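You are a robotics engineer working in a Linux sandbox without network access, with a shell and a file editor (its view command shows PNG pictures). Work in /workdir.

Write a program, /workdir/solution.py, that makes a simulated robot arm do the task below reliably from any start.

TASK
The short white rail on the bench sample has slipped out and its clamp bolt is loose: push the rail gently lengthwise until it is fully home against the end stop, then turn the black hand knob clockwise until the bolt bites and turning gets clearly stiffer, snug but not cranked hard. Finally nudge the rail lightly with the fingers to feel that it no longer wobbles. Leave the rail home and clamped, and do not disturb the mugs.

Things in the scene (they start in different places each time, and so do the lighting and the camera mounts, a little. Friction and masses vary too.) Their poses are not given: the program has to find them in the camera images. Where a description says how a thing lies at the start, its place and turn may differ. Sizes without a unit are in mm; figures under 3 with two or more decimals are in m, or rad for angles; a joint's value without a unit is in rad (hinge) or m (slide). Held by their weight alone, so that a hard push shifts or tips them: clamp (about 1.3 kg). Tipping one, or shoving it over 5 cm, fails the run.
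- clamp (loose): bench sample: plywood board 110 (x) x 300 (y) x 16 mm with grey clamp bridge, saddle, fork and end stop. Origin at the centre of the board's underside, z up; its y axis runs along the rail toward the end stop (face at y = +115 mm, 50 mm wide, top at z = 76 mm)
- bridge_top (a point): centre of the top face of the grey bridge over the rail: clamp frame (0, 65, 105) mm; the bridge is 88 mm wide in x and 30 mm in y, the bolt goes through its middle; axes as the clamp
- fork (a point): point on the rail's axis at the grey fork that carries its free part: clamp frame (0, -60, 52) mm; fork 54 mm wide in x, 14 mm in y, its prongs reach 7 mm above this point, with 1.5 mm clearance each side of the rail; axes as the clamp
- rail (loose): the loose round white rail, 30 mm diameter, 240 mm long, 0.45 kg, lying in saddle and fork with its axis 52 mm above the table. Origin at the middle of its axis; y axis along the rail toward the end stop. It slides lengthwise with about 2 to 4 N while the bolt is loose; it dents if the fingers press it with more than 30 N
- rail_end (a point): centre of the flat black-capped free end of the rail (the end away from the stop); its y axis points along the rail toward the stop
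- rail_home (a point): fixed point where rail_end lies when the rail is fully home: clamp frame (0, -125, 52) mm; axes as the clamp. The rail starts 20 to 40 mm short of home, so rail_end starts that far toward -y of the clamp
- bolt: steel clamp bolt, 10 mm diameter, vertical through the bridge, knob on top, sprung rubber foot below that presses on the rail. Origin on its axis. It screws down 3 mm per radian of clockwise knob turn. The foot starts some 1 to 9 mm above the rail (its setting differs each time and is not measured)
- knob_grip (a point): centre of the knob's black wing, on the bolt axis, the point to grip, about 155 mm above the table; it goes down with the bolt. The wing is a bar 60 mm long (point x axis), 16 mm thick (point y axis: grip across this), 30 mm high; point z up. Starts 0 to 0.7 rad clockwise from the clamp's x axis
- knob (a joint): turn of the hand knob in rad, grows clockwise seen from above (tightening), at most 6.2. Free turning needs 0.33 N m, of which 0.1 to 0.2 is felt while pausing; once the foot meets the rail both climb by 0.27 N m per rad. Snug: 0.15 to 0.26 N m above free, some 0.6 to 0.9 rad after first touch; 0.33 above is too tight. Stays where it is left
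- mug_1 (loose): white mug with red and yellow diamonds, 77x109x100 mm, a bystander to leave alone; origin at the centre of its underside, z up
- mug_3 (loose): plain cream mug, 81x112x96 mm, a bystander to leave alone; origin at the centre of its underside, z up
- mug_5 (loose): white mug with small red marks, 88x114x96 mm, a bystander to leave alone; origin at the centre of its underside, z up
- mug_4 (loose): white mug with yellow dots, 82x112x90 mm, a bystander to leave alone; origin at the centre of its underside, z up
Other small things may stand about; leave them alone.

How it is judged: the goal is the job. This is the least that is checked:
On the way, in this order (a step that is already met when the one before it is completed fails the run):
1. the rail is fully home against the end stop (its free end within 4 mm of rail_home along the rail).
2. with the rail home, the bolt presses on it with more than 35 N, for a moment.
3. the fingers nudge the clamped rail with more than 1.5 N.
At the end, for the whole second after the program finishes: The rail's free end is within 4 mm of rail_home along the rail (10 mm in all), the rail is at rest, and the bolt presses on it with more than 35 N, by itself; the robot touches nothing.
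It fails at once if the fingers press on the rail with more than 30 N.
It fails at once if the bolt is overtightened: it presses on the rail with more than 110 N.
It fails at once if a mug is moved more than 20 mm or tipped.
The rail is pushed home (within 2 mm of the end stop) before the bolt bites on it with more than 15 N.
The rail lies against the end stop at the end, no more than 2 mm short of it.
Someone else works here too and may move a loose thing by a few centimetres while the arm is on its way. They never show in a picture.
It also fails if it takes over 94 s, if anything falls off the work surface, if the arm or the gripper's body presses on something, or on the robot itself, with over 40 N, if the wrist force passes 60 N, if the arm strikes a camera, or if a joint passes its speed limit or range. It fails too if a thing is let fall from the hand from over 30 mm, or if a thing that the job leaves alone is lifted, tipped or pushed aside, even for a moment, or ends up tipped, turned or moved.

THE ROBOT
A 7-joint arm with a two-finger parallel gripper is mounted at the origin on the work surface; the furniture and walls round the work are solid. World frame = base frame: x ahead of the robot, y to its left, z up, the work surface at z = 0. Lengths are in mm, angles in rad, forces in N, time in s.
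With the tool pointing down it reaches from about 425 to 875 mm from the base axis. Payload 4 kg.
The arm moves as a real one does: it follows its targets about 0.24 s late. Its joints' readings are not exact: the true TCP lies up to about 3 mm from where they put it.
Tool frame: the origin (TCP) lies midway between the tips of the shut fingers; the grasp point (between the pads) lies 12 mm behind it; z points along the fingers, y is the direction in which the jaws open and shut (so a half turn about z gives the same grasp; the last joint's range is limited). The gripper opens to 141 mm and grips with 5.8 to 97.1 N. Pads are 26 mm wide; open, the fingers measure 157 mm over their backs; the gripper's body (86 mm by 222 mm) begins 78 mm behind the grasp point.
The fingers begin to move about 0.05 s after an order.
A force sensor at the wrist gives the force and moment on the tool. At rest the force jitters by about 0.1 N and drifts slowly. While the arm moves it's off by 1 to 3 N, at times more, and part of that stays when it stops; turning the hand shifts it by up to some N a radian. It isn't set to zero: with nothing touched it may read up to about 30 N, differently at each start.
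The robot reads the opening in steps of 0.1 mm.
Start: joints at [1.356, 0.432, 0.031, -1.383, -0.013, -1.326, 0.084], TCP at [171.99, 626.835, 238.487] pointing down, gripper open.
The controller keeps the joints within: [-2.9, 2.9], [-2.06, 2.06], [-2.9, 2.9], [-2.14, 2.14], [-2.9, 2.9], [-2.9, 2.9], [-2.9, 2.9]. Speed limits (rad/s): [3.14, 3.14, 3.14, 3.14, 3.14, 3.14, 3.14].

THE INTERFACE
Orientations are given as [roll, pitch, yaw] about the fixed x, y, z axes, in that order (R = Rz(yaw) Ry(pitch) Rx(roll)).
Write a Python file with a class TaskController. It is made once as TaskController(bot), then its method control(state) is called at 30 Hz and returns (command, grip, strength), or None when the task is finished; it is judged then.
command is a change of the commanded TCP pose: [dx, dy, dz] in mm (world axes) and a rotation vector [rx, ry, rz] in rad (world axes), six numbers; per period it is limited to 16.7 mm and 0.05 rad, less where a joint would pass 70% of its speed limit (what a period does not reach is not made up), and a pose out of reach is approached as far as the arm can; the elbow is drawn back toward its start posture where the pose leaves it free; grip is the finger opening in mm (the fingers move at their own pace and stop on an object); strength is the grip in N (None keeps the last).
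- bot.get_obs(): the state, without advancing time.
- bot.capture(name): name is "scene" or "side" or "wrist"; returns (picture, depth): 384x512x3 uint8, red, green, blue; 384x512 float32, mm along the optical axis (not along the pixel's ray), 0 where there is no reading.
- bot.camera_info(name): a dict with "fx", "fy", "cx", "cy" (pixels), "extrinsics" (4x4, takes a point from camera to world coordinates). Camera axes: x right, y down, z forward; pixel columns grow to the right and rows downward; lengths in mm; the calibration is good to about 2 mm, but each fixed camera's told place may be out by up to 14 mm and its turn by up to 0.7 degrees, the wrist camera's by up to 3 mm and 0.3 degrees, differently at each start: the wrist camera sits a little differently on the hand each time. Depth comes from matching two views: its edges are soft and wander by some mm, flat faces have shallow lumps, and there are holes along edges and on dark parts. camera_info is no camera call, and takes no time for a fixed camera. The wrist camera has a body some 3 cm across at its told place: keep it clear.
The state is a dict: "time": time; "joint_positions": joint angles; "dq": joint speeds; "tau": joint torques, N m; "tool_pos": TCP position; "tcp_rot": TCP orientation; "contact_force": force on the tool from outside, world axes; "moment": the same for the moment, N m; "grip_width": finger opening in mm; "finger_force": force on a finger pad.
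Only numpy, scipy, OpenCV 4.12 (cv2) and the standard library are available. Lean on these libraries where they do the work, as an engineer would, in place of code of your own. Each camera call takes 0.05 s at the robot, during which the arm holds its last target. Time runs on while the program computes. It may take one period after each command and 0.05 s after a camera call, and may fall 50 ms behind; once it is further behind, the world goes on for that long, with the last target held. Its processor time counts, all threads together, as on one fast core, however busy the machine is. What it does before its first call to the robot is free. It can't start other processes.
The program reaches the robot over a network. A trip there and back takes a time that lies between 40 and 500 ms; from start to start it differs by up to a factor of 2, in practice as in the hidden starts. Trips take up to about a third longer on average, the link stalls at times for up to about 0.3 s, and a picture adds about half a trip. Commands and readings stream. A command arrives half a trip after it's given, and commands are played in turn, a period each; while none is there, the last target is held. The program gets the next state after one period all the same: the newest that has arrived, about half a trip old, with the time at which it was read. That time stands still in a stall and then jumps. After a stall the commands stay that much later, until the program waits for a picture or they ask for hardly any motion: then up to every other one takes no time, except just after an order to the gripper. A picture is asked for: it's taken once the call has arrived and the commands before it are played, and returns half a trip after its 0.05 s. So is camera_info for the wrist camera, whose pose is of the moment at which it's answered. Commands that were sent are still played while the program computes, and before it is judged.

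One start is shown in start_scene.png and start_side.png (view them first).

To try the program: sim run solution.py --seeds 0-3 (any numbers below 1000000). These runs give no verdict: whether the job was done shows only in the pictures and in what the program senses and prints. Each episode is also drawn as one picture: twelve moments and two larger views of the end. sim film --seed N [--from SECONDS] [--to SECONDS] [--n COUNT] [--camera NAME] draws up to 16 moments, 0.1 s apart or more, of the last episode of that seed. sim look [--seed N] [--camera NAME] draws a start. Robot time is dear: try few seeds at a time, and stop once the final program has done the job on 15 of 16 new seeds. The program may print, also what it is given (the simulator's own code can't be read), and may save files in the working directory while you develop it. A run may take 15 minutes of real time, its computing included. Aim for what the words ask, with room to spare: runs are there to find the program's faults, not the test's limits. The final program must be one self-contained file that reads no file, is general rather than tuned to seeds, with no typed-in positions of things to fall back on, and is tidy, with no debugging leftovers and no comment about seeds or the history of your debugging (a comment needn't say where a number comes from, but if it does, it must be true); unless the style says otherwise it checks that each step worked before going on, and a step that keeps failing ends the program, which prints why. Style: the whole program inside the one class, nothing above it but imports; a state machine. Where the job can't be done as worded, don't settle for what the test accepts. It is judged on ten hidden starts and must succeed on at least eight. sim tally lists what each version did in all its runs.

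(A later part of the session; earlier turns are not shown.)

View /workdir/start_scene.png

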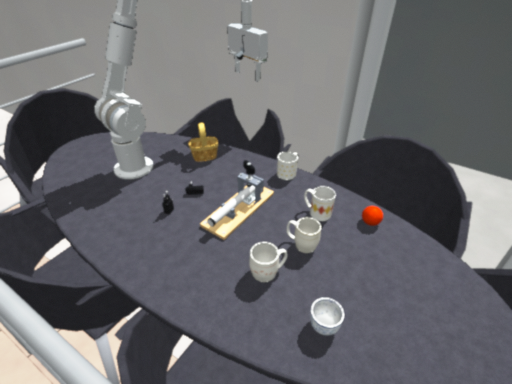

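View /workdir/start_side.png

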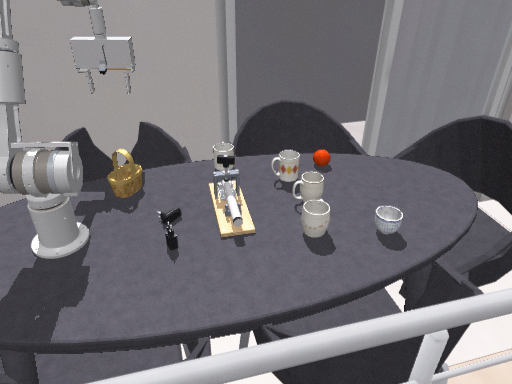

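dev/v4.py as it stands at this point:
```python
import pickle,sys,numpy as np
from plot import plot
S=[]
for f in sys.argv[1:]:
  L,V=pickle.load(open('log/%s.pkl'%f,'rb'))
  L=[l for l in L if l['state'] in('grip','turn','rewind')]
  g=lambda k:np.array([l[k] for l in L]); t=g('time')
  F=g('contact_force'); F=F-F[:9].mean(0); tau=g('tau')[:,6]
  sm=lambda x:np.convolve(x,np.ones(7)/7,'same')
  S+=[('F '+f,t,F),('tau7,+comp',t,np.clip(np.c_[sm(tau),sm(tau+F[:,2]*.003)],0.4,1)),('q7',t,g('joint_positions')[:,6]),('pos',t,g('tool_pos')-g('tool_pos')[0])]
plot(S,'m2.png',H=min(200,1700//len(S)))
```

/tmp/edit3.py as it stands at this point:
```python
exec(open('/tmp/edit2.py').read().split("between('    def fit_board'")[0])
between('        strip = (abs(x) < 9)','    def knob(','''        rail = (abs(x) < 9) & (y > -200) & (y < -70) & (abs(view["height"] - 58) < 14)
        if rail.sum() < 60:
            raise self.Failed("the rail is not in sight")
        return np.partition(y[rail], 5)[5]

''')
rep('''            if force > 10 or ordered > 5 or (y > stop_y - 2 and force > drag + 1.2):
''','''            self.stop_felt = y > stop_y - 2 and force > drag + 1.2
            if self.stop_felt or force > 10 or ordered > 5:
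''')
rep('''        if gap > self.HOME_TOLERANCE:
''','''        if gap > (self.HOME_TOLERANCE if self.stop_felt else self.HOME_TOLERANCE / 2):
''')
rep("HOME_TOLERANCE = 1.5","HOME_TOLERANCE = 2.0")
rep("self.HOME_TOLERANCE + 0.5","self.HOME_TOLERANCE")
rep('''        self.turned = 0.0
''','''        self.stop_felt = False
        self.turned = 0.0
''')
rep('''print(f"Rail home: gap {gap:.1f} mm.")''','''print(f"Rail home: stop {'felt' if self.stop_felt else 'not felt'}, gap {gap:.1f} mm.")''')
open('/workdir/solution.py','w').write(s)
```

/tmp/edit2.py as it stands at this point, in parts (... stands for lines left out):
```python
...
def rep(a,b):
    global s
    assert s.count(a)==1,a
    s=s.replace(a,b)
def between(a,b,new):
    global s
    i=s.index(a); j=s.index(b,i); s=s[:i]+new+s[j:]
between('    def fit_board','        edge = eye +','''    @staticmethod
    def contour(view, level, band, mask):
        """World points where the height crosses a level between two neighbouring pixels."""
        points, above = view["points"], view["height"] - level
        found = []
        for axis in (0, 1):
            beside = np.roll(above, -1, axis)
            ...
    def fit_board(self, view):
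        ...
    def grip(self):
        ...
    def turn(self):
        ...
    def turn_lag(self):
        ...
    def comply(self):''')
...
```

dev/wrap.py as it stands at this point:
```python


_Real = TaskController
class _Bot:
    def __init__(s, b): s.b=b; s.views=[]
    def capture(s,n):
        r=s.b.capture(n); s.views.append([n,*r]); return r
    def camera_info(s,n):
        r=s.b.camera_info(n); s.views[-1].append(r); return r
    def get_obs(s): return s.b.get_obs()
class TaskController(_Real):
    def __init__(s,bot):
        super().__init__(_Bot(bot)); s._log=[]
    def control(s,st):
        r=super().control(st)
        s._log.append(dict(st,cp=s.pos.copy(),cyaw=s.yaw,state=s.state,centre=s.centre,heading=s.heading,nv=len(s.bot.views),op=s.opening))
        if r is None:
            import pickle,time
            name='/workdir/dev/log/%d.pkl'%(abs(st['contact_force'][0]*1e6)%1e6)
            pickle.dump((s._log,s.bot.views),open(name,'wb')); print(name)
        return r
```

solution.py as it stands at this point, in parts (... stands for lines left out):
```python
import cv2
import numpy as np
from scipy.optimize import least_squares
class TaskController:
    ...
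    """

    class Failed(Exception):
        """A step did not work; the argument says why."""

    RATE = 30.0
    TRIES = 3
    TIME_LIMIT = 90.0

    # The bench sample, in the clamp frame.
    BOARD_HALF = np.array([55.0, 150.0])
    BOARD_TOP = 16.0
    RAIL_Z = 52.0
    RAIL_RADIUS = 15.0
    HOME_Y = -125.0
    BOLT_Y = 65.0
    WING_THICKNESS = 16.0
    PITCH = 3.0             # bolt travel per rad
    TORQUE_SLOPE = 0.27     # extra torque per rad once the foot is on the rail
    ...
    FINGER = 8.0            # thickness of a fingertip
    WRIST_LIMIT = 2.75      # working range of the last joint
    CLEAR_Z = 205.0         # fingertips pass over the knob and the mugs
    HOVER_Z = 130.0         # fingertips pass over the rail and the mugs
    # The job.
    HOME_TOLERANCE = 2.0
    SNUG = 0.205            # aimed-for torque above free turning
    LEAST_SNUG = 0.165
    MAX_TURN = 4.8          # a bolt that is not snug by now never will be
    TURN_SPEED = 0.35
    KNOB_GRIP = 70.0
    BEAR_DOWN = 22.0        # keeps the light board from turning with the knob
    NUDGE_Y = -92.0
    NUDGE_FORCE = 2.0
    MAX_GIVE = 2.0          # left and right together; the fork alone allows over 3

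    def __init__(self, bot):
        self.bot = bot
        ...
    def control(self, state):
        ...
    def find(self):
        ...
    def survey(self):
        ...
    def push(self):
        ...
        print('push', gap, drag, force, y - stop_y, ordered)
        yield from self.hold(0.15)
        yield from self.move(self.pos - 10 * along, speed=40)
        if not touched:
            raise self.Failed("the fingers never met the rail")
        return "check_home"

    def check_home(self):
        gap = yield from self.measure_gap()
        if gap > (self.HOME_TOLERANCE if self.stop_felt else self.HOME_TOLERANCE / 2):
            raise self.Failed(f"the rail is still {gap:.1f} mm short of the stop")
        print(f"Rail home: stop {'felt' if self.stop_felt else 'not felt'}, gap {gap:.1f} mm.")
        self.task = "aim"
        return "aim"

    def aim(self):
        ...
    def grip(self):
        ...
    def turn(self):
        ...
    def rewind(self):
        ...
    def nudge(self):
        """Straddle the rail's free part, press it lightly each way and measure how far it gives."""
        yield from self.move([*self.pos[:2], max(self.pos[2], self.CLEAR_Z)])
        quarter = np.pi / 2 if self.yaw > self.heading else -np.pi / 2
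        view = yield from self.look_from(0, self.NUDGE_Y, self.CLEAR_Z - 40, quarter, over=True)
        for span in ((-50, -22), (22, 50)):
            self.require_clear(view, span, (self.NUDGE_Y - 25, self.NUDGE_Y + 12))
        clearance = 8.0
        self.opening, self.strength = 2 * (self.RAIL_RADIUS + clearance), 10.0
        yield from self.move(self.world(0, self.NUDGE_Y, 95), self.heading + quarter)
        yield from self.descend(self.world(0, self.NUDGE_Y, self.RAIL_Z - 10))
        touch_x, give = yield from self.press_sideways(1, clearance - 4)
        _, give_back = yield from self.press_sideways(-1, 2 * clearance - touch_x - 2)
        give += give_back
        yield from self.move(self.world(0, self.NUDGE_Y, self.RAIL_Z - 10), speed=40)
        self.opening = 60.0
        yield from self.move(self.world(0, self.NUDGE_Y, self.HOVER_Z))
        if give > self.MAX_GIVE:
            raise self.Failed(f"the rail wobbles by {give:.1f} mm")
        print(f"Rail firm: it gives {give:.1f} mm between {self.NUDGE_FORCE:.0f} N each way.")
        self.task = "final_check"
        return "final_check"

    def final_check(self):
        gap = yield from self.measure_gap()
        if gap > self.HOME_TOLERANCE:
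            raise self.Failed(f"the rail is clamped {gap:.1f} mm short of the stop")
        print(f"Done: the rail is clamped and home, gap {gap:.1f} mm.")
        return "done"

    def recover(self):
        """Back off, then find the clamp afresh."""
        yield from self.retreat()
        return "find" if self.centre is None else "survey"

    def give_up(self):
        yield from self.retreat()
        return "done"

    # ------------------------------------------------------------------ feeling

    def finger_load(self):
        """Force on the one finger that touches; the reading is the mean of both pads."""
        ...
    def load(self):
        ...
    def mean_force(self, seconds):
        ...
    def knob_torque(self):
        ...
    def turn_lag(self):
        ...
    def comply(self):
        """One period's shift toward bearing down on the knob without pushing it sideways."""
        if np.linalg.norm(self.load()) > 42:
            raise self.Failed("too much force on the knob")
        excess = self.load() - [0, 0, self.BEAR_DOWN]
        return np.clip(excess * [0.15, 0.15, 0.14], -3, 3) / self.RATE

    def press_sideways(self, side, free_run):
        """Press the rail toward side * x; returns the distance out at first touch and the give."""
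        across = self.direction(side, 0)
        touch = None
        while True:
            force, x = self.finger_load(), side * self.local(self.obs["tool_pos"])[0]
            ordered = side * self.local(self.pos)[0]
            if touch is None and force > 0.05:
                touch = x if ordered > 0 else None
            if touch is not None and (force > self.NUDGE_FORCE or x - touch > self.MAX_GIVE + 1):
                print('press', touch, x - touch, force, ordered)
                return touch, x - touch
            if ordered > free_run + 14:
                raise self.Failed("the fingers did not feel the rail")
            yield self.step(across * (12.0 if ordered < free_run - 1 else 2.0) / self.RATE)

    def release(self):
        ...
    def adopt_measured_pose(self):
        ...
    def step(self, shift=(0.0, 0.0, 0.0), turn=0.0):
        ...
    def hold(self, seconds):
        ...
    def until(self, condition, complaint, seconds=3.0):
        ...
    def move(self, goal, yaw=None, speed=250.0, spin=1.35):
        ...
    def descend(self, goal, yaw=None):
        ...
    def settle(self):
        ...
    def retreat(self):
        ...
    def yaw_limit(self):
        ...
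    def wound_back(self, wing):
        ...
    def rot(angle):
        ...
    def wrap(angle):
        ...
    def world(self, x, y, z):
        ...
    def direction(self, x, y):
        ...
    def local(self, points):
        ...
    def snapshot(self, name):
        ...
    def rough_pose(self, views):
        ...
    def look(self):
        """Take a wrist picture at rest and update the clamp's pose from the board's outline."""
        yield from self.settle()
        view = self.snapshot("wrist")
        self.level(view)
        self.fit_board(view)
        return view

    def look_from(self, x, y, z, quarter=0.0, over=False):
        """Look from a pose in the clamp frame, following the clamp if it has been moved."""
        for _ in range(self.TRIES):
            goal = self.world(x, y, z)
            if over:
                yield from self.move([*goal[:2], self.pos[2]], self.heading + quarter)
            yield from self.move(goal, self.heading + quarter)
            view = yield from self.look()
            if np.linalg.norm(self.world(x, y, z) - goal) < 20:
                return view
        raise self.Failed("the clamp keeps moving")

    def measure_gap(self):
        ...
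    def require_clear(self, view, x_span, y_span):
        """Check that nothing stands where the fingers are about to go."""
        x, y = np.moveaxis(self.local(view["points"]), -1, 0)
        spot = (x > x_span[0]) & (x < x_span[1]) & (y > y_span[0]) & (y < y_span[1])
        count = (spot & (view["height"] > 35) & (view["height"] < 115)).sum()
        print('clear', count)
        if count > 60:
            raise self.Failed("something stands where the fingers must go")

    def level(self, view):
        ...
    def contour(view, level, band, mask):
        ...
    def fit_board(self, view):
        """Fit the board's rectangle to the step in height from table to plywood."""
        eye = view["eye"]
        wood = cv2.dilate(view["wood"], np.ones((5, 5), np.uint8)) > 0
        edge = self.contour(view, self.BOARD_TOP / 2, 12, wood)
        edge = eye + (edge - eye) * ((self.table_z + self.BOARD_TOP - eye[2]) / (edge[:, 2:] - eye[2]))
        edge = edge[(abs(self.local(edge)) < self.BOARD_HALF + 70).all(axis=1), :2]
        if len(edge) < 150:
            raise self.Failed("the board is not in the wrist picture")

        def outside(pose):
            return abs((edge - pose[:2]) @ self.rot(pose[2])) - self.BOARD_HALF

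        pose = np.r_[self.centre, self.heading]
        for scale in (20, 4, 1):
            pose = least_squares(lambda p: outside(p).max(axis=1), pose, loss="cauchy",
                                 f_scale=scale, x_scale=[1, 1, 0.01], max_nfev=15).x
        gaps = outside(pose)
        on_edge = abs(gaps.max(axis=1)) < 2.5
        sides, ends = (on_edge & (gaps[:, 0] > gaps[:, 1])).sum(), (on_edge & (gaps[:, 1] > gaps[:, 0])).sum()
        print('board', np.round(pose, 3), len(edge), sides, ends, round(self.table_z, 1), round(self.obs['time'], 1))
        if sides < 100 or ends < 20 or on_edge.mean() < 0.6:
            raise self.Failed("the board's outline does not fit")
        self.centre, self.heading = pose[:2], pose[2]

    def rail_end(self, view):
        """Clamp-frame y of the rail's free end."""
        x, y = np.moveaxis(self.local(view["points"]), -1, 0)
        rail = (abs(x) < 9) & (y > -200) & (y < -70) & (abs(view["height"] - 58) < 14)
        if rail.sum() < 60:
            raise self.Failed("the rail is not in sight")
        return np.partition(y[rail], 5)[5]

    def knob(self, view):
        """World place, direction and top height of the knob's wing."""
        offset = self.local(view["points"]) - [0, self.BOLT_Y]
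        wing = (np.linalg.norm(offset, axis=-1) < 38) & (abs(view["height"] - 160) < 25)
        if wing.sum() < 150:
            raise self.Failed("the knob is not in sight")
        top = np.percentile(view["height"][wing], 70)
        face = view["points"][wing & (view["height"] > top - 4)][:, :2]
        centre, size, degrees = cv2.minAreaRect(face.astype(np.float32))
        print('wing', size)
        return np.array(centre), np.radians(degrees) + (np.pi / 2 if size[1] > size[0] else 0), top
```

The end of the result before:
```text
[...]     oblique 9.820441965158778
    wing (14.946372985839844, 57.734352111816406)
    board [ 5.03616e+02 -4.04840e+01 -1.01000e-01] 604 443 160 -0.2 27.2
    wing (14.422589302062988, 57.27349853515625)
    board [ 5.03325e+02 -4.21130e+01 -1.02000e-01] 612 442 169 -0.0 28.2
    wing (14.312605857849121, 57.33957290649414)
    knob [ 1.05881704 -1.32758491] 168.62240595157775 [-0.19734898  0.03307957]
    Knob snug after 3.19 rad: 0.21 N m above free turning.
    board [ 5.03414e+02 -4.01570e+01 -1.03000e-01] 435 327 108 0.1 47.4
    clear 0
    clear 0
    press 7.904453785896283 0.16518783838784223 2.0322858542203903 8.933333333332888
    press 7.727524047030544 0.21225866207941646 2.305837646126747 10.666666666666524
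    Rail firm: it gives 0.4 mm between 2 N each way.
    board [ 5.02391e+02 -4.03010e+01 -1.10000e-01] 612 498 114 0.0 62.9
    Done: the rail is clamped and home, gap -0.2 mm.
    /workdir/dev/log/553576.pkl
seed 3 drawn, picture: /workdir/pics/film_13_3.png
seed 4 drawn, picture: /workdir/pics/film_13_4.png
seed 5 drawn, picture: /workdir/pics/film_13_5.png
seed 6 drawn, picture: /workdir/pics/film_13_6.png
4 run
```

```bash
cd /workdir/dev; python3 v4.py 621313 101607 553576; cat > off2.py <<'E'
import pickle,sys,numpy as np,io,contextlib,glob
sys.path.insert(0,'/workdir')
from solution import TaskController as T
class B:
    def capture(s,n): return s.v[1],s.v[2]
    def camera_info(s,n): return s.v[3]
for f in sys.argv[1:]:
  L,V=pickle.load(open('/workdir/dev/log/%s.pkl'%f,'rb')); seen=set(); out=[]
  for l in L:
    if l['nv'] in seen or l['nv']<3: continue
    seen.add(l['nv']); b=B(); b.v=V[l['nv']-1]; t=T(b); t.obs=l; t.yaw=l['cyaw']; t.centre=l['centre']; t.heading=l['heading']
    if l['state'] not in('aim','done') or abs(l['cyaw']-l['heading'])>.1: continue
    with contextlib.redirect_stdout(io.StringIO()):
        v=t.snapshot('wrist'); t.level(v); t.fit_board(v)
    x,y=np.moveaxis(t.local(v['points']),-1,0)
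    out.append([round(float(-125-np.partition(y[(abs(x)<9)&(y>-200)&(y<-70)&(v['height']>lo)&(v['height']<72)],5)[5]),1) for lo in (44,52,58)])
  print(f,out)
E
python3 off2.py 759946 219726 613568 621313 149351 101607 553576
python3 - <<'E'
import pickle
L,V=pickle.load(open('log/621313.pkl','rb'))
s=None
for l in L:
    if l['state']!=s: s=l['state']; print(s,round(l['time'],1),end='; ')
E
```

View /workdir/dev/m2.png

```text
759946 [[0.1, 0.1, 0.1], [3.4, 2.1, -0.1], [0.6, 0.6, 0.6]]
219726 [[0.3, 0.3, 0.3], [4.8, 2.4, 1.6], [0.4, 0.4, 0.4]]
613568 [[-1.4, -1.4, -1.4], [6.6, 1.4, -0.7], [-0.5, -1.6, -1.6]]
621313 [[-0.1, -0.2, -0.2], [5.1, 4.3, 2.1], [0.3, 0.3, -0.7]]
149351 [[-0.4, -0.4, -0.4], [3.8, 2.8, 0.2], [-0.3, -0.3, -0.3]]
101607 [[0.1, 0.1, 0.1], [2.9, 2.1, 2.1], [-0.0, -0.1, -0.1]]
553576 [[-0.3, -0.3, -0.3], [9.8, 0.5, -0.0], [-0.2, -0.2, -0.2]]
find 0.0; survey 3.3; push 5.8; check_home 19.2; aim 20.7; grip 31.5; turn 34.1; nudge 45.2; final_check 60.4; done 64.1;
```

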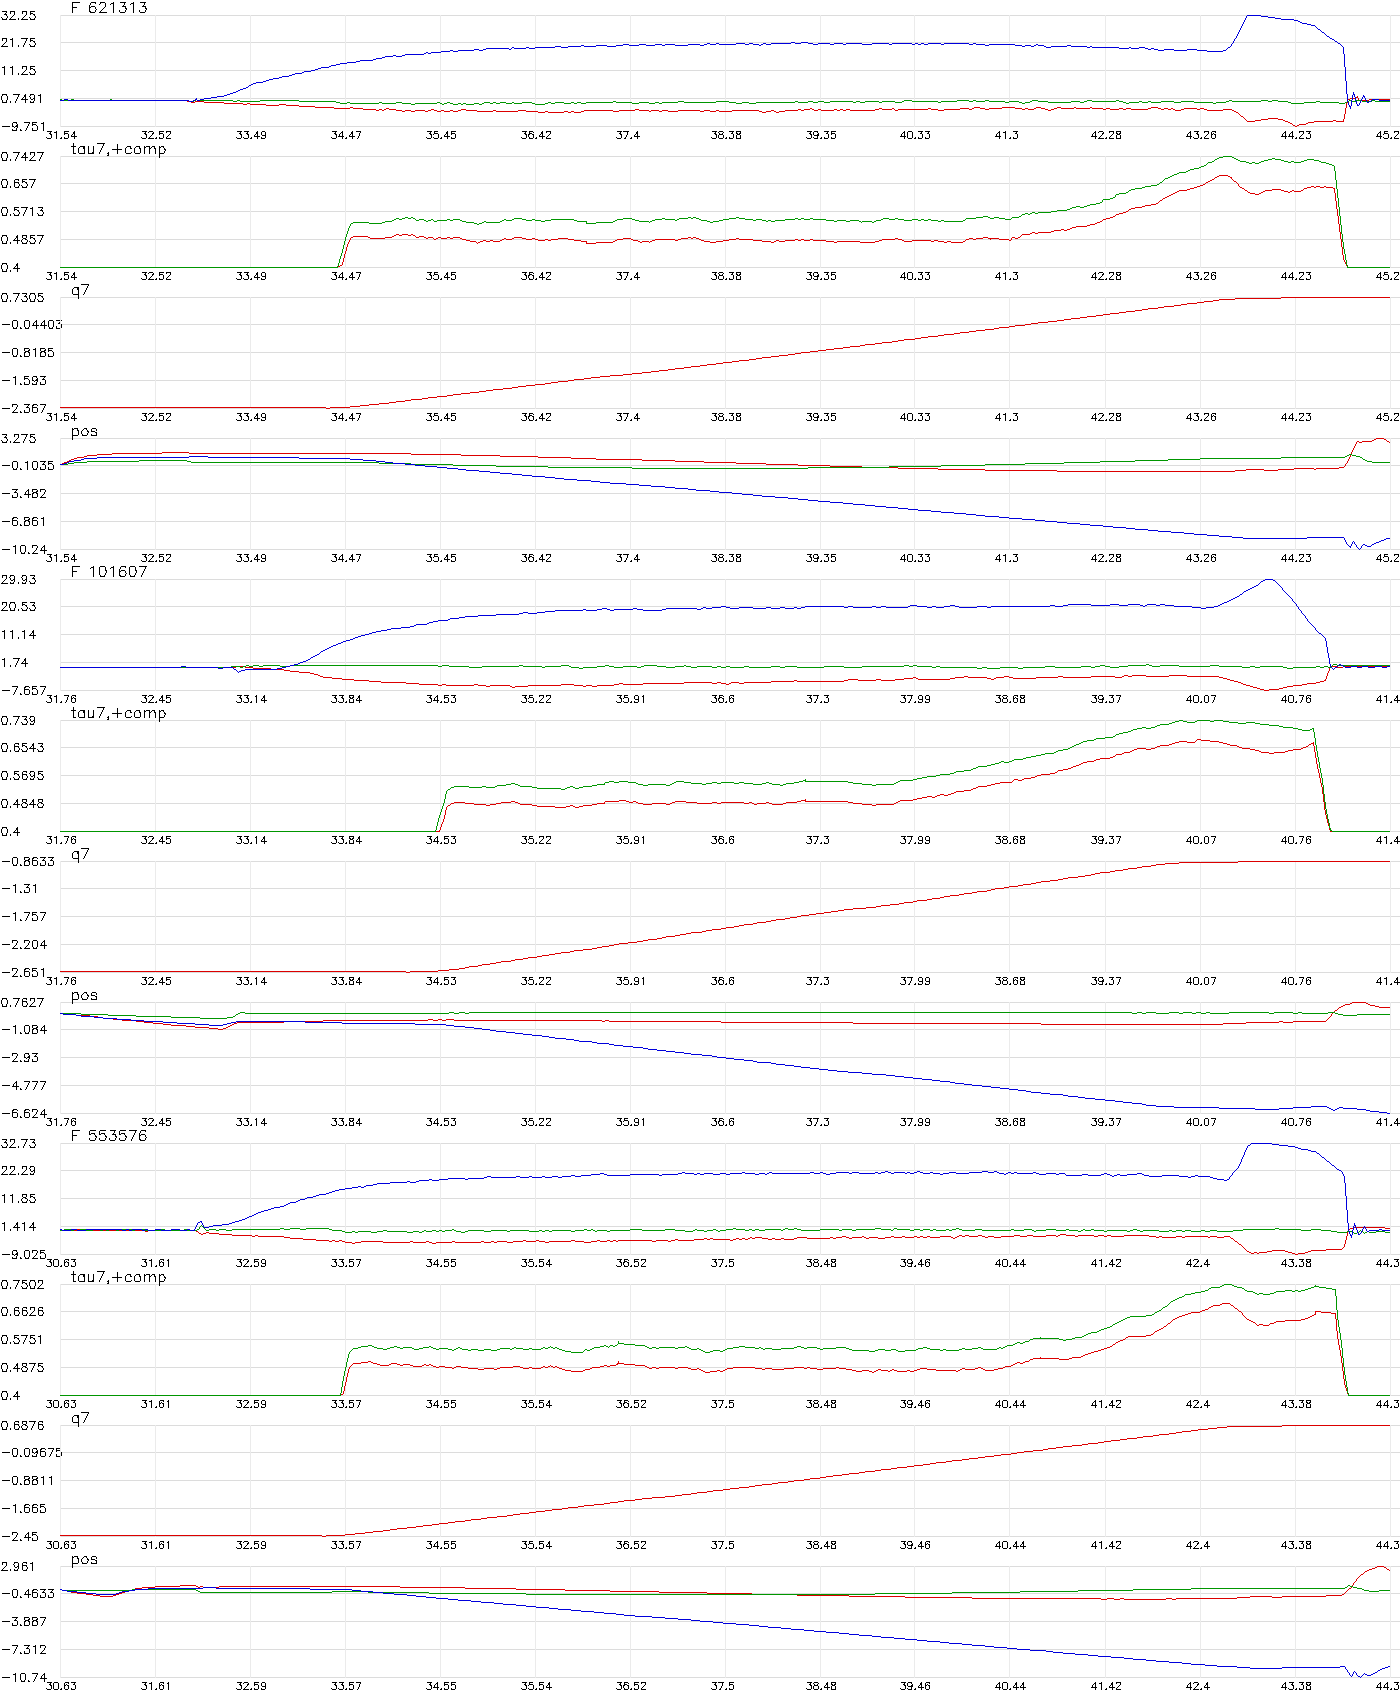

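```bash
cd /workdir; cat > /tmp/edit4.py <<'E'
exec(open('/tmp/edit2.py').read().split("between('    def fit_board'")[0])
s=''.join(l for l in s.splitlines(True) if not l.lstrip().startswith("print('"))
rep('(abs(view["height"] - 58) < 14)','(abs(view["height"] - 65) < 7)')
rep('"""Clamp-frame y of the rail\'s free end."""','"""Clamp-frame y of the rail\'s free end, from the strip along its top."""')
rep('''            if touch is None and force > 0.05:
                touch = x if ordered > 0 else None
''','''            if touch is None and force > 0.05 and x > 0:
                touch = x
''')
rep("BEAR_DOWN = 22.0","BEAR_DOWN = 20.0")
rep("self.load()) > 42","self.load()) > 45")
rep("TIME_LIMIT = 90.0","TIME_LIMIT = 89.0")
rep("self.CLEAR_Z - 40, quarter, over=True","self.CLEAR_Z, quarter")
rep(", quarter=0.0, over=False",", quarter=0.0")
rep('''            if over:
                yield from self.move([*goal[:2], self.pos[2]], self.heading + quarter)
''','')
rep('''        sides, ends = (on_edge & (gaps[:, 0] > gaps[:, 1])).sum(), (on_edge & (gaps[:, 1] > gaps[:, 0])).sum()
        if sides < 100 or ends < 20 or on_edge.mean() < 0.6:''','''        on_end = on_edge & (gaps[:, 1] > gaps[:, 0])
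        if on_edge.sum() < 120 or on_end.sum() < 20 or on_edge.mean() < 0.6:''')
rep('''        edge = eye + (edge - eye) * ((self.table_z + self.BOARD_TOP - eye[2]) / (edge[:, 2:] - eye[2]))
''','''        # Slide each point along its ray to the level of the board's top.
        drop = self.table_z + self.BOARD_TOP - eye[2]
        edge = eye + (edge - eye) * drop / (edge[:, 2:] - eye[2])
''')
rep('''        count = (spot & (view["height"] > 35) & (view["height"] < 115)).sum()
        if count > 60:''','''        if (spot & (view["height"] > 35) & (view["height"] < 115)).sum() > 60:''')
rep('''        return np.array(centre), np.radians(degrees) + (np.pi / 2 if size[1] > size[0] else 0), top''','''        if not (48 < max(size) < 68 and min(size) < 25):
            raise self.Failed("the knob's wing is not seen clearly")
        return np.array(centre), np.radians(degrees) + (np.pi / 2 if size[1] > size[0] else 0), top''')
rep('''    def check_home(self):
''','''    def check_home(self):
        """Confirm by eye that the rail is home."""
''')
rep('''    def final_check(self):
''','''    def final_check(self):
        """Confirm by eye that the rail has stayed home."""
''')
rep('''    def give_up(self):
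''','''    def give_up(self):
        """Leave the hand clear of the work."""
''')
rep("self.press_sideways(-1, 2 * clearance - touch_x - 2)","self.press_sideways(-1, 2 * clearance - touch_x - 3)")
rep("self.press_sideways(1, clearance - 4)","self.press_sideways(1, clearance - 5)")
rep("ordered < free_run - 1 else","ordered < free_run else")
rep('''        """Press the rail toward side * x; returns the distance out at first touch and the give."""''','''        """Press the rail toward side * x, moving briskly only as far out as free_run.

        Returns how far out the first touch came, and how far the rail gave after it.
        """''')
open('/workdir/solution.py','w').write(s)
E
python3 /tmp/edit4.py
python3 - <<'E'
w=open('/workdir/dev/wrap.py').read()
w=w.replace("            import pickle,time\n","""            import pickle,time
            L=s._log; first=[l for l in L if l['nv']>=3][:1]
            if first:
                print('rough->fine',np.round(np.linalg.norm(first[0]['centre']-L[0]['centre']),1),'clamp moved',np.round(np.linalg.norm(s.centre-first[0]['centre']),1),'turned',round(s.heading-first[0]['heading'],3),'at',np.round(s.centre),round(s.heading,2))
                print('peak push/nudge N',[round(2*max([l['finger_force'] for l in L if l['state']==k and l['tool_pos'][2]<70]+[0]),1) for k in('push','nudge')],'maxq',np.round(np.abs([l['joint_positions'] for l in L]).max(0),2),'rewind',any(l['state']=='rewind' for l in L))
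""")
open('/workdir/dev/wrap.py','w').write(w)
E
cat solution.py dev/wrap.py > dev/rew.py; echo "    WRIST_LIMIT=2.2" >> dev/rew.py; sim run dev/rew.py --seeds 0-1; cat solution.py
```

```text
seed 0: ran (72.53 s, 0.59 s of it while the program computed)
  peaks (forces smoothed over 0.04 s; joint_speed as a share of its limit): {'wrist_N': 30.06, 'joint_speed': 0.41}
  printed:
    Rail home: stop felt, gap 0.8 mm.
    Knob snug after 1.61 rad: 0.19 N m above free turning.
    Rail firm: it gives 0.3 mm between 2 N each way.
    Done: the rail is clamped and home, gap 0.7 mm.
    rough->fine 8.0 clamp moved 2.9 turned -0.006 at [605. -22.] -0.39
    peak push/nudge N [3.4, 3.3] maxq [1.35 0.51 0.43 1.8  0.16 1.44 2.18] rewind True
    /workdir/dev/log/554608.pkl
seed 1: ran (75.85 s, 0.92 s of it while the program computed)
  peaks (forces smoothed over 0.04 s; joint_speed as a share of its limit): {'wrist_N': 27.55, 'joint_speed': 0.43}
  printed:
    Rail home: stop felt, gap -0.2 mm.
    Knob snug after 3.45 rad: 0.19 N m above free turning.
    Rail firm: it gives 0.4 mm between 2 N each way.
    Done: the rail is clamped and home, gap -0.1 mm.
    rough->fine 3.8 clamp moved 1.5 turned -0.015 at [450.  75.] 0.34
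    peak push/nudge N [3.3, 3.3] maxq [1.35 0.43 0.44 2.01 0.11 1.44 2.2 ] rewind True
    /workdir/dev/log/354810.pkl
seed 0 drawn, picture: /workdir/pics/film_15_0.png
seed 1 drawn, picture: /workdir/pics/film_15_1.png
2 run
import cv2
import numpy as np
from scipy.optimize import least_squares


class TaskController:
    """Push the rail home, tighten the knob until snug, then feel that the rail is held.

    A state machine: each state is a generator that yields one command per period and
    returns the name of the next state. A state whose check fails raises Failed; the hand
    then backs off, finds the clamp again and retries, and gives up after TRIES failures.
    Units are mm, rad, N, N m and s. The clamp frame has y along the rail, toward the stop.
    """

    class Failed(Exception):
        """A step did not work; the argument says why."""

    RATE = 30.0
    TRIES = 3
    TIME_LIMIT = 89.0

    # The bench sample, in the clamp frame.
    BOARD_HALF = np.array([55.0, 150.0])
    BOARD_TOP = 16.0
    RAIL_Z = 52.0
    RAIL_RADIUS = 15.0
    HOME_Y = -125.0
    BOLT_Y = 65.0
    WING_THICKNESS = 16.0
    PITCH = 3.0             # bolt travel per rad
    TORQUE_SLOPE = 0.27     # extra torque per rad once the foot is on the rail

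    # The hand.
    FINGER = 8.0            # thickness of a fingertip
    WRIST_LIMIT = 2.75      # working range of the last joint
    CLEAR_Z = 205.0         # fingertips pass over the knob and the mugs
    HOVER_Z = 130.0         # fingertips pass over the rail and the mugs

    # The job.
    HOME_TOLERANCE = 2.0
    SNUG = 0.205            # aimed-for torque above free turning
    LEAST_SNUG = 0.165
    MAX_TURN = 4.8          # a bolt that is not snug by now never will be
    TURN_SPEED = 0.35
    KNOB_GRIP = 70.0
    BEAR_DOWN = 20.0        # keeps the light board from turning with the knob
    NUDGE_Y = -92.0
    NUDGE_FORCE = 2.0
    MAX_GIVE = 2.0          # left and right together; the fork alone allows over 3

    def __init__(self, bot):
        self.bot = bot
        self.states = {
            "find": self.find, "survey": self.survey,
            "push": self.push, "check_home": self.check_home,
            "aim": self.aim, "grip": self.grip, "turn": self.turn, "rewind": self.rewind,
            "nudge": self.nudge, "final_check": self.final_check,
            "recover": self.recover, "give_up": self.give_up,
        }
        self.state = "find"
        self.task = "push"                  # where the work resumes after a survey
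        self.steps = None
        self.failures = {}
        self.obs = None
        self.pos = self.yaw = None          # commanded pose; the hand always points down
        self.opening, self.strength = 141.0, 20.0
        self.centre = self.heading = None   # pose of the clamp
        self.table_z = 0.0
        self.camera_error = np.zeros(2)     # sideways error of the wrist camera, in hand axes
        self.knob_grip = None               # TCP position for gripping the knob
        self.force_zero = None
        self.stop_felt = False
        self.turned = 0.0
        self.free_torque = np.inf           # lowest steady turning torque so far

    def control(self, state):
        self.obs = state
        if self.pos is None:
            self.adopt_measured_pose()
        if state["time"] > self.TIME_LIMIT and self.state not in ("give_up", "done"):
            print(f"Giving up: out of time in state {self.state}.")
            self.state, self.steps = "give_up", None
        while self.state != "done":
            if self.steps is None:
                self.steps = self.states[self.state]()
            try:
                return next(self.steps), self.opening, self.strength
            except StopIteration as end:
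                self.state = end.value
            except self.Failed as why:
                count = self.failures[self.state] = self.failures.get(self.state, 0) + 1
                again = count < self.TRIES
                print(f"{'Retrying' if again else 'Giving up'}: {self.state} failed, {why}.")
                if self.state == "survey":
                    self.centre = None
                self.state = "recover" if again else "give_up"
            self.steps = None
        return None

    # ------------------------------------------------------------------ states

    def find(self):
        """Find the board with the fixed cameras and bring the hand over it."""
        views = [self.snapshot(name) for name in ("scene", "side")]
        self.centre, self.heading = self.rough_pose(views)
        yield from self.move([*self.pos[:2], 300.0])
        self.opening = 0.0
        yield from self.move(self.world(-25, 0, 270), self.heading, speed=400)
        return "survey"

    def survey(self):
        """Fix the clamp's pose from a wrist picture of the whole board."""
        yield from self.look_from(-25, 0, 230)
        return self.task

    def push(self):
        """Slide the rail with the shut fingers until the end stop is felt."""
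        self.opening, self.strength = 0.0, 20.0
        view = yield from self.look_from(-25, self.HOME_Y - 35, self.HOVER_Z)
        end_y = self.rail_end(view)
        gap = self.HOME_Y - end_y
        start_y = end_y - self.FINGER - 14
        self.require_clear(view, (-25, 25), (start_y - 25, end_y - 8))
        yield from self.move(self.world(0, start_y, 100), self.heading)
        yield from self.descend(self.world(0, start_y, self.RAIL_Z - 5))

        along = self.direction(0, 1)
        stop_y = self.HOME_Y - self.FINGER  # where the TCP will be with the rail home
        touched, sliding = False, []
        while True:
            force, y = self.finger_load(), self.local(self.obs["tool_pos"])[1]
            if force > 0.1 and not touched:
                touched, stop_y = True, y + gap
            if touched and y < stop_y - 2:
                sliding.append(force)
            drag = np.median(sliding[-20:]) if len(sliding) > 5 else 3.0
            ordered = self.local(self.pos)[1] - stop_y
            self.stop_felt = y > stop_y - 2 and force > drag + 1.2
            if self.stop_felt or force > 10 or ordered > 5:
                break
            yield self.step(along * (10.0 if ordered < -4 else 2.0) / self.RATE)
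        yield from self.hold(0.15)
        yield from self.move(self.pos - 10 * along, speed=40)
        if not touched:
            raise self.Failed("the fingers never met the rail")
        return "check_home"

    def check_home(self):
        """Confirm by eye that the rail is home."""
        gap = yield from self.measure_gap()
        if gap > (self.HOME_TOLERANCE if self.stop_felt else self.HOME_TOLERANCE / 2):
            raise self.Failed(f"the rail is still {gap:.1f} mm short of the stop")
        print(f"Rail home: stop {'felt' if self.stop_felt else 'not felt'}, gap {gap:.1f} mm.")
        self.task = "aim"
        return "aim"

    def aim(self):
        """Find the bolt axis from two hand headings, which cancels the camera's own offset."""
        self.opening = 100.0
        yield from self.move([*self.pos[:2], max(self.pos[2], self.CLEAR_Z)])
        view = yield from self.look_from(0, self.BOLT_Y, self.CLEAR_Z)
        if self.HOME_Y - self.rail_end(view) > 10:
            self.task = "push"
            raise self.Failed("the rail is no longer home")
        first, wing, _ = self.knob(view)
        first_yaw, grip_yaw = self.yaw, self.wound_back(wing)
        yield from self.move(self.pos, grip_yaw if grip_yaw > first_yaw + 2 else self.yaw_limit())
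        view = yield from self.look()
        second, _, _ = self.knob(view)
        error = np.linalg.solve(self.rot(first_yaw) - self.rot(self.yaw), first - second)
        if np.linalg.norm(error) > 7:
            raise self.Failed("the knob moved between two pictures")
        self.camera_error += error
        axis = first - self.rot(first_yaw) @ error
        yield from self.move([*axis, self.pos[2]], grip_yaw)
        view = yield from self.look()
        latest, wing, top = self.knob(view)
        if np.linalg.norm(latest - axis) > 5:
            raise self.Failed("the knob moved between two pictures")
        self.knob_grip = np.r_[axis, self.table_z + top - 25]
        yield from self.descend(self.knob_grip, grip_yaw + self.wrap(2 * (wing - grip_yaw)) / 2)
        return "grip"

    def grip(self):
        """Close on the wing and bear down on it."""
        self.force_zero = yield from self.mean_force(0.3)
        self.opening, self.strength = self.WING_THICKNESS + 10, self.KNOB_GRIP
        yield from self.until(lambda: self.obs["grip_width"] < self.opening + 2,
                              "the fingers did not close")
        self.opening = 0.0
        yield from self.until(lambda: self.obs["finger_force"] > 0.7 * self.strength,
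                              "the fingers did not grip the knob")
        if abs(self.obs["grip_width"] - self.WING_THICKNESS) > 4:
            raise self.Failed("the fingers are not across the wing")
        for _ in range(round(6 * self.RATE)):
            if self.load()[2] > 0.5 * self.BEAR_DOWN:
                return "turn"
            yield self.step(self.comply())
        raise self.Failed("could not bear down on the knob")

    def turn(self):
        """Turn clockwise at a steady pace until snug, or until the wrist runs out of range."""
        end_yaw = self.yaw - (self.WRIST_LIMIT - self.obs["joint_positions"][6])
        start_yaw, pace = self.yaw, self.TURN_SPEED / self.RATE
        torques = {}    # by time of reading, since a stalled link repeats a state
        while self.yaw > end_yaw:
            if self.turned > self.MAX_TURN:
                raise self.Failed("the knob never got stiffer")
            if self.obs["finger_force"] < 0.3 * self.strength:
                raise self.Failed("the knob slipped from the fingers")
            under_way = start_yaw - self.yaw - self.turn_lag() > 0.05
            if under_way and self.obs["dq"][6] > 0.6 * self.TURN_SPEED:
                torques[self.obs["time"]] = self.knob_torque()
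            recent = list(torques.values())[-16:]
            if len(recent) == 16:
                self.free_torque = min(self.free_torque, np.mean(recent))
            if len(recent) >= 8:
                # The mean is some periods old, and the arm has yet to make up its lag.
                to_come = self.TORQUE_SLOPE * (4 * pace + self.turn_lag())
                if np.mean(recent[-8:]) - self.free_torque + to_come >= self.SNUG:
                    break
            yield self.step(self.comply() - [0, 0, self.PITCH * pace], -pace)
            self.turned += pace
            self.knob_grip[2] -= self.PITCH * pace

        last = []
        while self.turn_lag() > 0.025 or len(last) < 5:
            if len(last) > 3 * self.RATE:
                raise self.Failed("the knob is stuck")
            last.append(self.knob_torque())
            yield self.step(self.comply())
        rise = np.convolve(last, np.ones(5) / 5, "valid").max() - self.free_torque
        snug = rise >= self.LEAST_SNUG
        if not snug and self.yaw > end_yaw + 0.3:
            return "turn"
        yield from self.release()
        if not snug:
            return "rewind"
        print(f"Knob snug after {self.turned:.2f} rad: {rise:.2f} N m above free turning.")
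        self.task = "nudge"
        return "nudge"

    def rewind(self):
        """Swing the open fingers half a turn back round the wing for a fresh grip."""
        yield from self.move(self.knob_grip, self.yaw + np.pi)
        yield from self.settle()
        return "grip"

    def nudge(self):
        """Straddle the rail's free part, press it lightly each way and measure how far it gives."""
        yield from self.move([*self.pos[:2], max(self.pos[2], self.CLEAR_Z)])
        quarter = np.pi / 2 if self.yaw > self.heading else -np.pi / 2
        view = yield from self.look_from(0, self.NUDGE_Y, self.CLEAR_Z, quarter)
        for span in ((-50, -22), (22, 50)):
            self.require_clear(view, span, (self.NUDGE_Y - 25, self.NUDGE_Y + 12))
        clearance = 8.0
        self.opening, self.strength = 2 * (self.RAIL_RADIUS + clearance), 10.0
        yield from self.move(self.world(0, self.NUDGE_Y, 95), self.heading + quarter)
        yield from self.descend(self.world(0, self.NUDGE_Y, self.RAIL_Z - 10))
        touch_x, give = yield from self.press_sideways(1, clearance - 5)
        _, give_back = yield from self.press_sideways(-1, 2 * clearance - touch_x - 3)
        give += give_back
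        yield from self.move(self.world(0, self.NUDGE_Y, self.RAIL_Z - 10), speed=40)
        self.opening = 60.0
        yield from self.move(self.world(0, self.NUDGE_Y, self.HOVER_Z))
        if give > self.MAX_GIVE:
            raise self.Failed(f"the rail wobbles by {give:.1f} mm")
        print(f"Rail firm: it gives {give:.1f} mm between {self.NUDGE_FORCE:.0f} N each way.")
        self.task = "final_check"
        return "final_check"

    def final_check(self):
        """Confirm by eye that the rail has stayed home."""
        gap = yield from self.measure_gap()
        if gap > self.HOME_TOLERANCE:
            raise self.Failed(f"the rail is clamped {gap:.1f} mm short of the stop")
        print(f"Done: the rail is clamped and home, gap {gap:.1f} mm.")
        return "done"

    def recover(self):
        """Back off, then find the clamp afresh."""
        yield from self.retreat()
        return "find" if self.centre is None else "survey"

    def give_up(self):
        """Leave the hand clear of the work."""
        yield from self.retreat()
        return "done"

    # ------------------------------------------------------------------ feeling

    def finger_load(self):
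        """Force on the one finger that touches; the reading is the mean of both pads."""
        return 2 * self.obs["finger_force"]

    def load(self):
        return self.obs["contact_force"] - self.force_zero

    def mean_force(self, seconds):
        forces = []
        for _ in range(round(seconds * self.RATE)):
            yield self.step()
            forces.append(self.obs["contact_force"])
        return np.mean(forces, axis=0)

    def knob_torque(self):
        """Torque that turns the knob, plus the last joint's own steady friction.

        It is read at the joint because the wrist sensor's zero shifts with the hand's heading.
        Bearing down helps the screw along, so that share is added back.
        """
        return self.obs["tau"][6] + self.load()[2] * self.PITCH / 1000

    def turn_lag(self):
        """Clockwise turn that has been ordered but is not yet seen."""
        return self.wrap(self.obs["tcp_rot"][2] - self.yaw)

    def comply(self):
        """One period's shift toward bearing down on the knob without pushing it sideways."""
        if np.linalg.norm(self.load()) > 45:
            raise self.Failed("too much force on the knob")
        excess = self.load() - [0, 0, self.BEAR_DOWN]
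        return np.clip(excess * [0.15, 0.15, 0.14], -3, 3) / self.RATE

    def press_sideways(self, side, free_run):
        """Press the rail toward side * x, moving briskly only as far out as free_run.

        Returns how far out the first touch came, and how far the rail gave after it.
        """
        across = self.direction(side, 0)
        touch = None
        while True:
            force, x = self.finger_load(), side * self.local(self.obs["tool_pos"])[0]
            ordered = side * self.local(self.pos)[0]
            if touch is None and force > 0.05 and x > 0:
                touch = x
            if touch is not None and (force > self.NUDGE_FORCE or x - touch > self.MAX_GIVE + 1):
                return touch, x - touch
            if ordered > free_run + 14:
                raise self.Failed("the fingers did not feel the rail")
            yield self.step(across * (12.0 if ordered < free_run else 2.0) / self.RATE)

    def release(self):
        """Stop bearing down, then open the fingers wide enough to swing round the wing."""
        yield from self.move(self.knob_grip, speed=15)
        self.opening = 90.0
        yield from self.until(lambda: self.obs["grip_width"] > 80, "the fingers did not open")

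    # ------------------------------------------------------------------ motion

    def adopt_measured_pose(self):
        yaw = self.obs["tcp_rot"][2]
        self.pos = np.array(self.obs["tool_pos"], float)
        self.yaw = yaw if self.yaw is None else self.yaw + self.wrap(yaw - self.yaw)

    def step(self, shift=(0.0, 0.0, 0.0), turn=0.0):
        """The command for one period; keeps track of the commanded pose."""
        self.pos = self.pos + shift
        self.yaw += turn
        return [*shift, 0.0, 0.0, turn]

    def hold(self, seconds):
        for _ in range(round(seconds * self.RATE)):
            yield self.step()

    def until(self, condition, complaint, seconds=3.0):
        for _ in range(round(seconds * self.RATE)):
            if condition():
                return
            yield self.step()
        raise self.Failed(complaint)

    def move(self, goal, yaw=None, speed=250.0, spin=1.35):
        """Straight move with a smooth start and stop; speed and spin are the peak values."""
        shift = np.asarray(goal, float) - self.pos
        turn = 0.0 if yaw is None else yaw - self.yaw
        seconds = max(0.3, 1.5 * np.linalg.norm(shift) / speed, 1.5 * abs(turn) / spin)
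        u = np.linspace(0, 1, int(np.ceil(seconds * self.RATE)) + 1)
        for share in np.diff(u * u * (3 - 2 * u)):
            yield self.step(shift * share, turn * share)

    def descend(self, goal, yaw=None):
        """Lower the hand slowly, backing out if it meets anything."""
        yield from self.settle()
        self.force_zero = self.obs["contact_force"]
        for command in self.move(goal, yaw, speed=80):
            yield command
            if self.load()[2] > 8:
                raise self.Failed("the fingers met something on the way down")
        yield from self.settle()

    def settle(self):
        """Wait until the arm has arrived and stands still."""
        trail = []
        for _ in range(round(3 * self.RATE)):
            yield self.step()
            now, yaw = self.obs["time"], self.obs["tcp_rot"][2]
            error = np.r_[self.obs["tool_pos"] - self.pos, 300 * self.wrap(yaw - self.yaw)]
            earlier = [past for then, past in trail if then <= now - 0.15]
            trail.append((now, error))
            if earlier and np.linalg.norm(error - earlier[-1]) < 0.4 and np.linalg.norm(error) < 4:
                return
        self.adopt_measured_pose()
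        raise self.Failed("the arm did not reach its target")

    def retreat(self):
        """Let go of whatever is held and rise straight up."""
        if self.strength == self.KNOB_GRIP:
            self.opening = 90.0
            yield from self.hold(0.5)
        yield from self.move([*self.pos[:2], max(self.pos[2], self.CLEAR_Z + 25)])
        yield from self.hold(0.4)

    def yaw_limit(self):
        """The hand's heading with the last joint wound fully anticlockwise."""
        return self.yaw + self.obs["joint_positions"][6] + self.WRIST_LIMIT

    def wound_back(self, wing):
        """The heading for gripping the wing that leaves the most room to turn clockwise."""
        return wing + np.pi * np.floor((self.yaw_limit() - wing) / np.pi)

    # ------------------------------------------------------------------ geometry

    @staticmethod
    def rot(angle):
        return np.array([[np.cos(angle), -np.sin(angle)], [np.sin(angle), np.cos(angle)]])

    @staticmethod
    def wrap(angle):
        return (angle + np.pi) % (2 * np.pi) - np.pi

    def world(self, x, y, z):
        """A point of the clamp frame, in world coordinates."""
        return np.r_[self.centre + self.rot(self.heading) @ [x, y], z + self.table_z]

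    def direction(self, x, y):
        """A horizontal direction of the clamp frame, in world axes."""
        return np.r_[self.rot(self.heading) @ [x, y], 0.0]

    def local(self, points):
        """World points, as (x, y) of the clamp frame."""
        return (np.asarray(points)[..., :2] - self.centre) @ self.rot(self.heading)

    # ------------------------------------------------------------------ vision

    def snapshot(self, name):
        """A picture as world points (NaN without depth), a plywood mask and the camera's place."""
        picture, depth = self.bot.capture(name)
        info = self.bot.camera_info(name)
        pose = np.array(info["extrinsics"], float)
        if name == "wrist":
            pose[:2, 3] -= self.rot(self.yaw) @ self.camera_error
        rows, cols = np.indices(depth.shape)
        rays = np.dstack([(cols - info["cx"]) / info["fx"], (rows - info["cy"]) / info["fy"],
                          np.ones(depth.shape)])
        points = rays * np.where(depth > 0, depth, np.nan)[..., None] @ pose[:3, :3].T + pose[:3, 3]
        wood = cv2.inRange(cv2.cvtColor(picture, cv2.COLOR_RGB2HSV), (10, 45, 45), (36, 255, 255))
        return {"points": points, "wood": wood, "eye": pose[:3, 3]}

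    def rough_pose(self, views):
        """Centre and heading of the plywood patch that has the board's size."""
        points = np.vstack([view["points"].reshape(-1, 3) for view in views])
        wood = np.concatenate([view["wood"].ravel() > 0 for view in views])
        reach, cell = 1100.0, 5.0
        near = np.hypot(points[:, 0], points[:, 1]) < reach
        flat = points[near & wood & (abs(points[:, 2] - self.BOARD_TOP) < 25), :2]
        cols, rows = ((flat + reach) / cell).astype(int).T
        grid = np.zeros((int(2 * reach / cell) + 1,) * 2, np.uint8)
        grid[rows, cols] = 1
        count, labels = cv2.connectedComponents(
            cv2.morphologyEx(grid, cv2.MORPH_CLOSE, np.ones((7, 7), np.uint8)))
        found = []
        for label in range(1, count):
            patch = flat[labels[rows, cols] == label]
            if len(patch) < 100:
                continue
            centre, size, degrees = cv2.minAreaRect(patch.astype(np.float32))
            heading = np.radians(degrees) + (np.pi / 2 if size[0] > size[1] else 0)
            found.append((np.abs(np.sort(size) - 2 * self.BOARD_HALF).sum(), centre, heading))
        if not found or min(found)[0] > 130:
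            raise self.Failed("no board in sight")
        _, centre, heading = min(found)
        x, y = ((points[:, :2] - centre) @ self.rot(heading)).T
        bridge = (abs(x) < 40) & (abs(y) < 130) & (points[:, 2] > 90) & (points[:, 2] < 180)
        if bridge.sum() < 20:
            raise self.Failed("no bridge on the board")
        return np.array(centre), self.wrap(heading + (np.pi if np.median(y[bridge]) < 0 else 0))

    def look(self):
        """Take a wrist picture at rest and update the clamp's pose from the board's outline."""
        yield from self.settle()
        view = self.snapshot("wrist")
        self.level(view)
        self.fit_board(view)
        return view

    def look_from(self, x, y, z, quarter=0.0):
        """Look from a pose in the clamp frame, following the clamp if it has been moved."""
        for _ in range(self.TRIES):
            goal = self.world(x, y, z)
            yield from self.move(goal, self.heading + quarter)
            view = yield from self.look()
            if np.linalg.norm(self.world(x, y, z) - goal) < 20:
                return view
        raise self.Failed("the clamp keeps moving")

    def measure_gap(self):
        """How far the rail is short of home, seen from straight above its free end."""
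        yield from self.move([*self.pos[:2], max(self.pos[2], 90)])
        view = yield from self.look_from(-25, self.HOME_Y - 10, self.HOVER_Z)
        return self.HOME_Y - self.rail_end(view)

    def require_clear(self, view, x_span, y_span):
        """Check that nothing stands where the fingers are about to go."""
        x, y = np.moveaxis(self.local(view["points"]), -1, 0)
        spot = (x > x_span[0]) & (x < x_span[1]) & (y > y_span[0]) & (y < y_span[1])
        if (spot & (view["height"] > 35) & (view["height"] < 115)).sum() > 60:
            raise self.Failed("something stands where the fingers must go")

    def level(self, view):
        """Fit the table around the clamp and give the view its heights above the table."""
        points = view["points"]
        terms = np.dstack([points[..., :2] - self.centre, np.ones(points.shape[:2])])
        a, z = terms[::4, ::4].reshape(-1, 3), points[::4, ::4, 2].ravel()
        around = np.hypot(a[:, 0], a[:, 1]) < 300
        plane = np.zeros(3)
        for band in (9, 3, 1.5):
            table = around & (abs(z - a @ plane) < band)
            if table.sum() < 200:
                raise self.Failed("no table in the wrist picture")
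            plane = np.linalg.lstsq(a[table], z[table], rcond=None)[0]
        self.table_z = plane[2]
        view["height"] = points[..., 2] - terms @ plane

    @staticmethod
    def contour(view, level, band, mask):
        """World points where the height crosses a level between two neighbouring pixels."""
        points, above = view["points"], view["height"] - level
        found = []
        for axis in (0, 1):
            beside = np.roll(above, -1, axis)
            cross = mask & (above * beside < 0) & (abs(above) < band) & (abs(beside) < band)
            share = (above[cross] / (above - beside)[cross])[:, None]
            found.append(points[cross] * (1 - share) + np.roll(points, -1, axis)[cross] * share)
        return np.vstack(found)

    def fit_board(self, view):
        """Fit the board's rectangle to the step in height from table to plywood."""
        eye = view["eye"]
        wood = cv2.dilate(view["wood"], np.ones((5, 5), np.uint8)) > 0
        edge = self.contour(view, self.BOARD_TOP / 2, 12, wood)
        # Slide each point along its ray to the level of the board's top.
        drop = self.table_z + self.BOARD_TOP - eye[2]
        edge = eye + (edge - eye) * drop / (edge[:, 2:] - eye[2])
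        edge = edge[(abs(self.local(edge)) < self.BOARD_HALF + 70).all(axis=1), :2]
        if len(edge) < 150:
            raise self.Failed("the board is not in the wrist picture")

        def outside(pose):
            return abs((edge - pose[:2]) @ self.rot(pose[2])) - self.BOARD_HALF

        pose = np.r_[self.centre, self.heading]
        for scale in (20, 4, 1):
            pose = least_squares(lambda p: outside(p).max(axis=1), pose, loss="cauchy",
                                 f_scale=scale, x_scale=[1, 1, 0.01], max_nfev=15).x
        gaps = outside(pose)
        on_edge = abs(gaps.max(axis=1)) < 2.5
        on_end = on_edge & (gaps[:, 1] > gaps[:, 0])
        if on_edge.sum() < 120 or on_end.sum() < 20 or on_edge.mean() < 0.6:
            raise self.Failed("the board's outline does not fit")
        self.centre, self.heading = pose[:2], pose[2]

    def rail_end(self, view):
        """Clamp-frame y of the rail's free end, from the strip along its top."""
        x, y = np.moveaxis(self.local(view["points"]), -1, 0)
        rail = (abs(x) < 9) & (y > -200) & (y < -70) & (abs(view["height"] - 65) < 7)
        if rail.sum() < 60:
            raise self.Failed("the rail is not in sight")
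        return np.partition(y[rail], 5)[5]

    def knob(self, view):
        """World place, direction and top height of the knob's wing."""
        offset = self.local(view["points"]) - [0, self.BOLT_Y]
        wing = (np.linalg.norm(offset, axis=-1) < 38) & (abs(view["height"] - 160) < 25)
        if wing.sum() < 150:
            raise self.Failed("the knob is not in sight")
        top = np.percentile(view["height"][wing], 70)
        face = view["points"][wing & (view["height"] > top - 4)][:, :2]
        centre, size, degrees = cv2.minAreaRect(face.astype(np.float32))
        if not (48 < max(size) < 68 and min(size) < 25):
            raise self.Failed("the knob's wing is not seen clearly")
        return np.array(centre), np.radians(degrees) + (np.pi / 2 if size[1] > size[0] else 0), top
```

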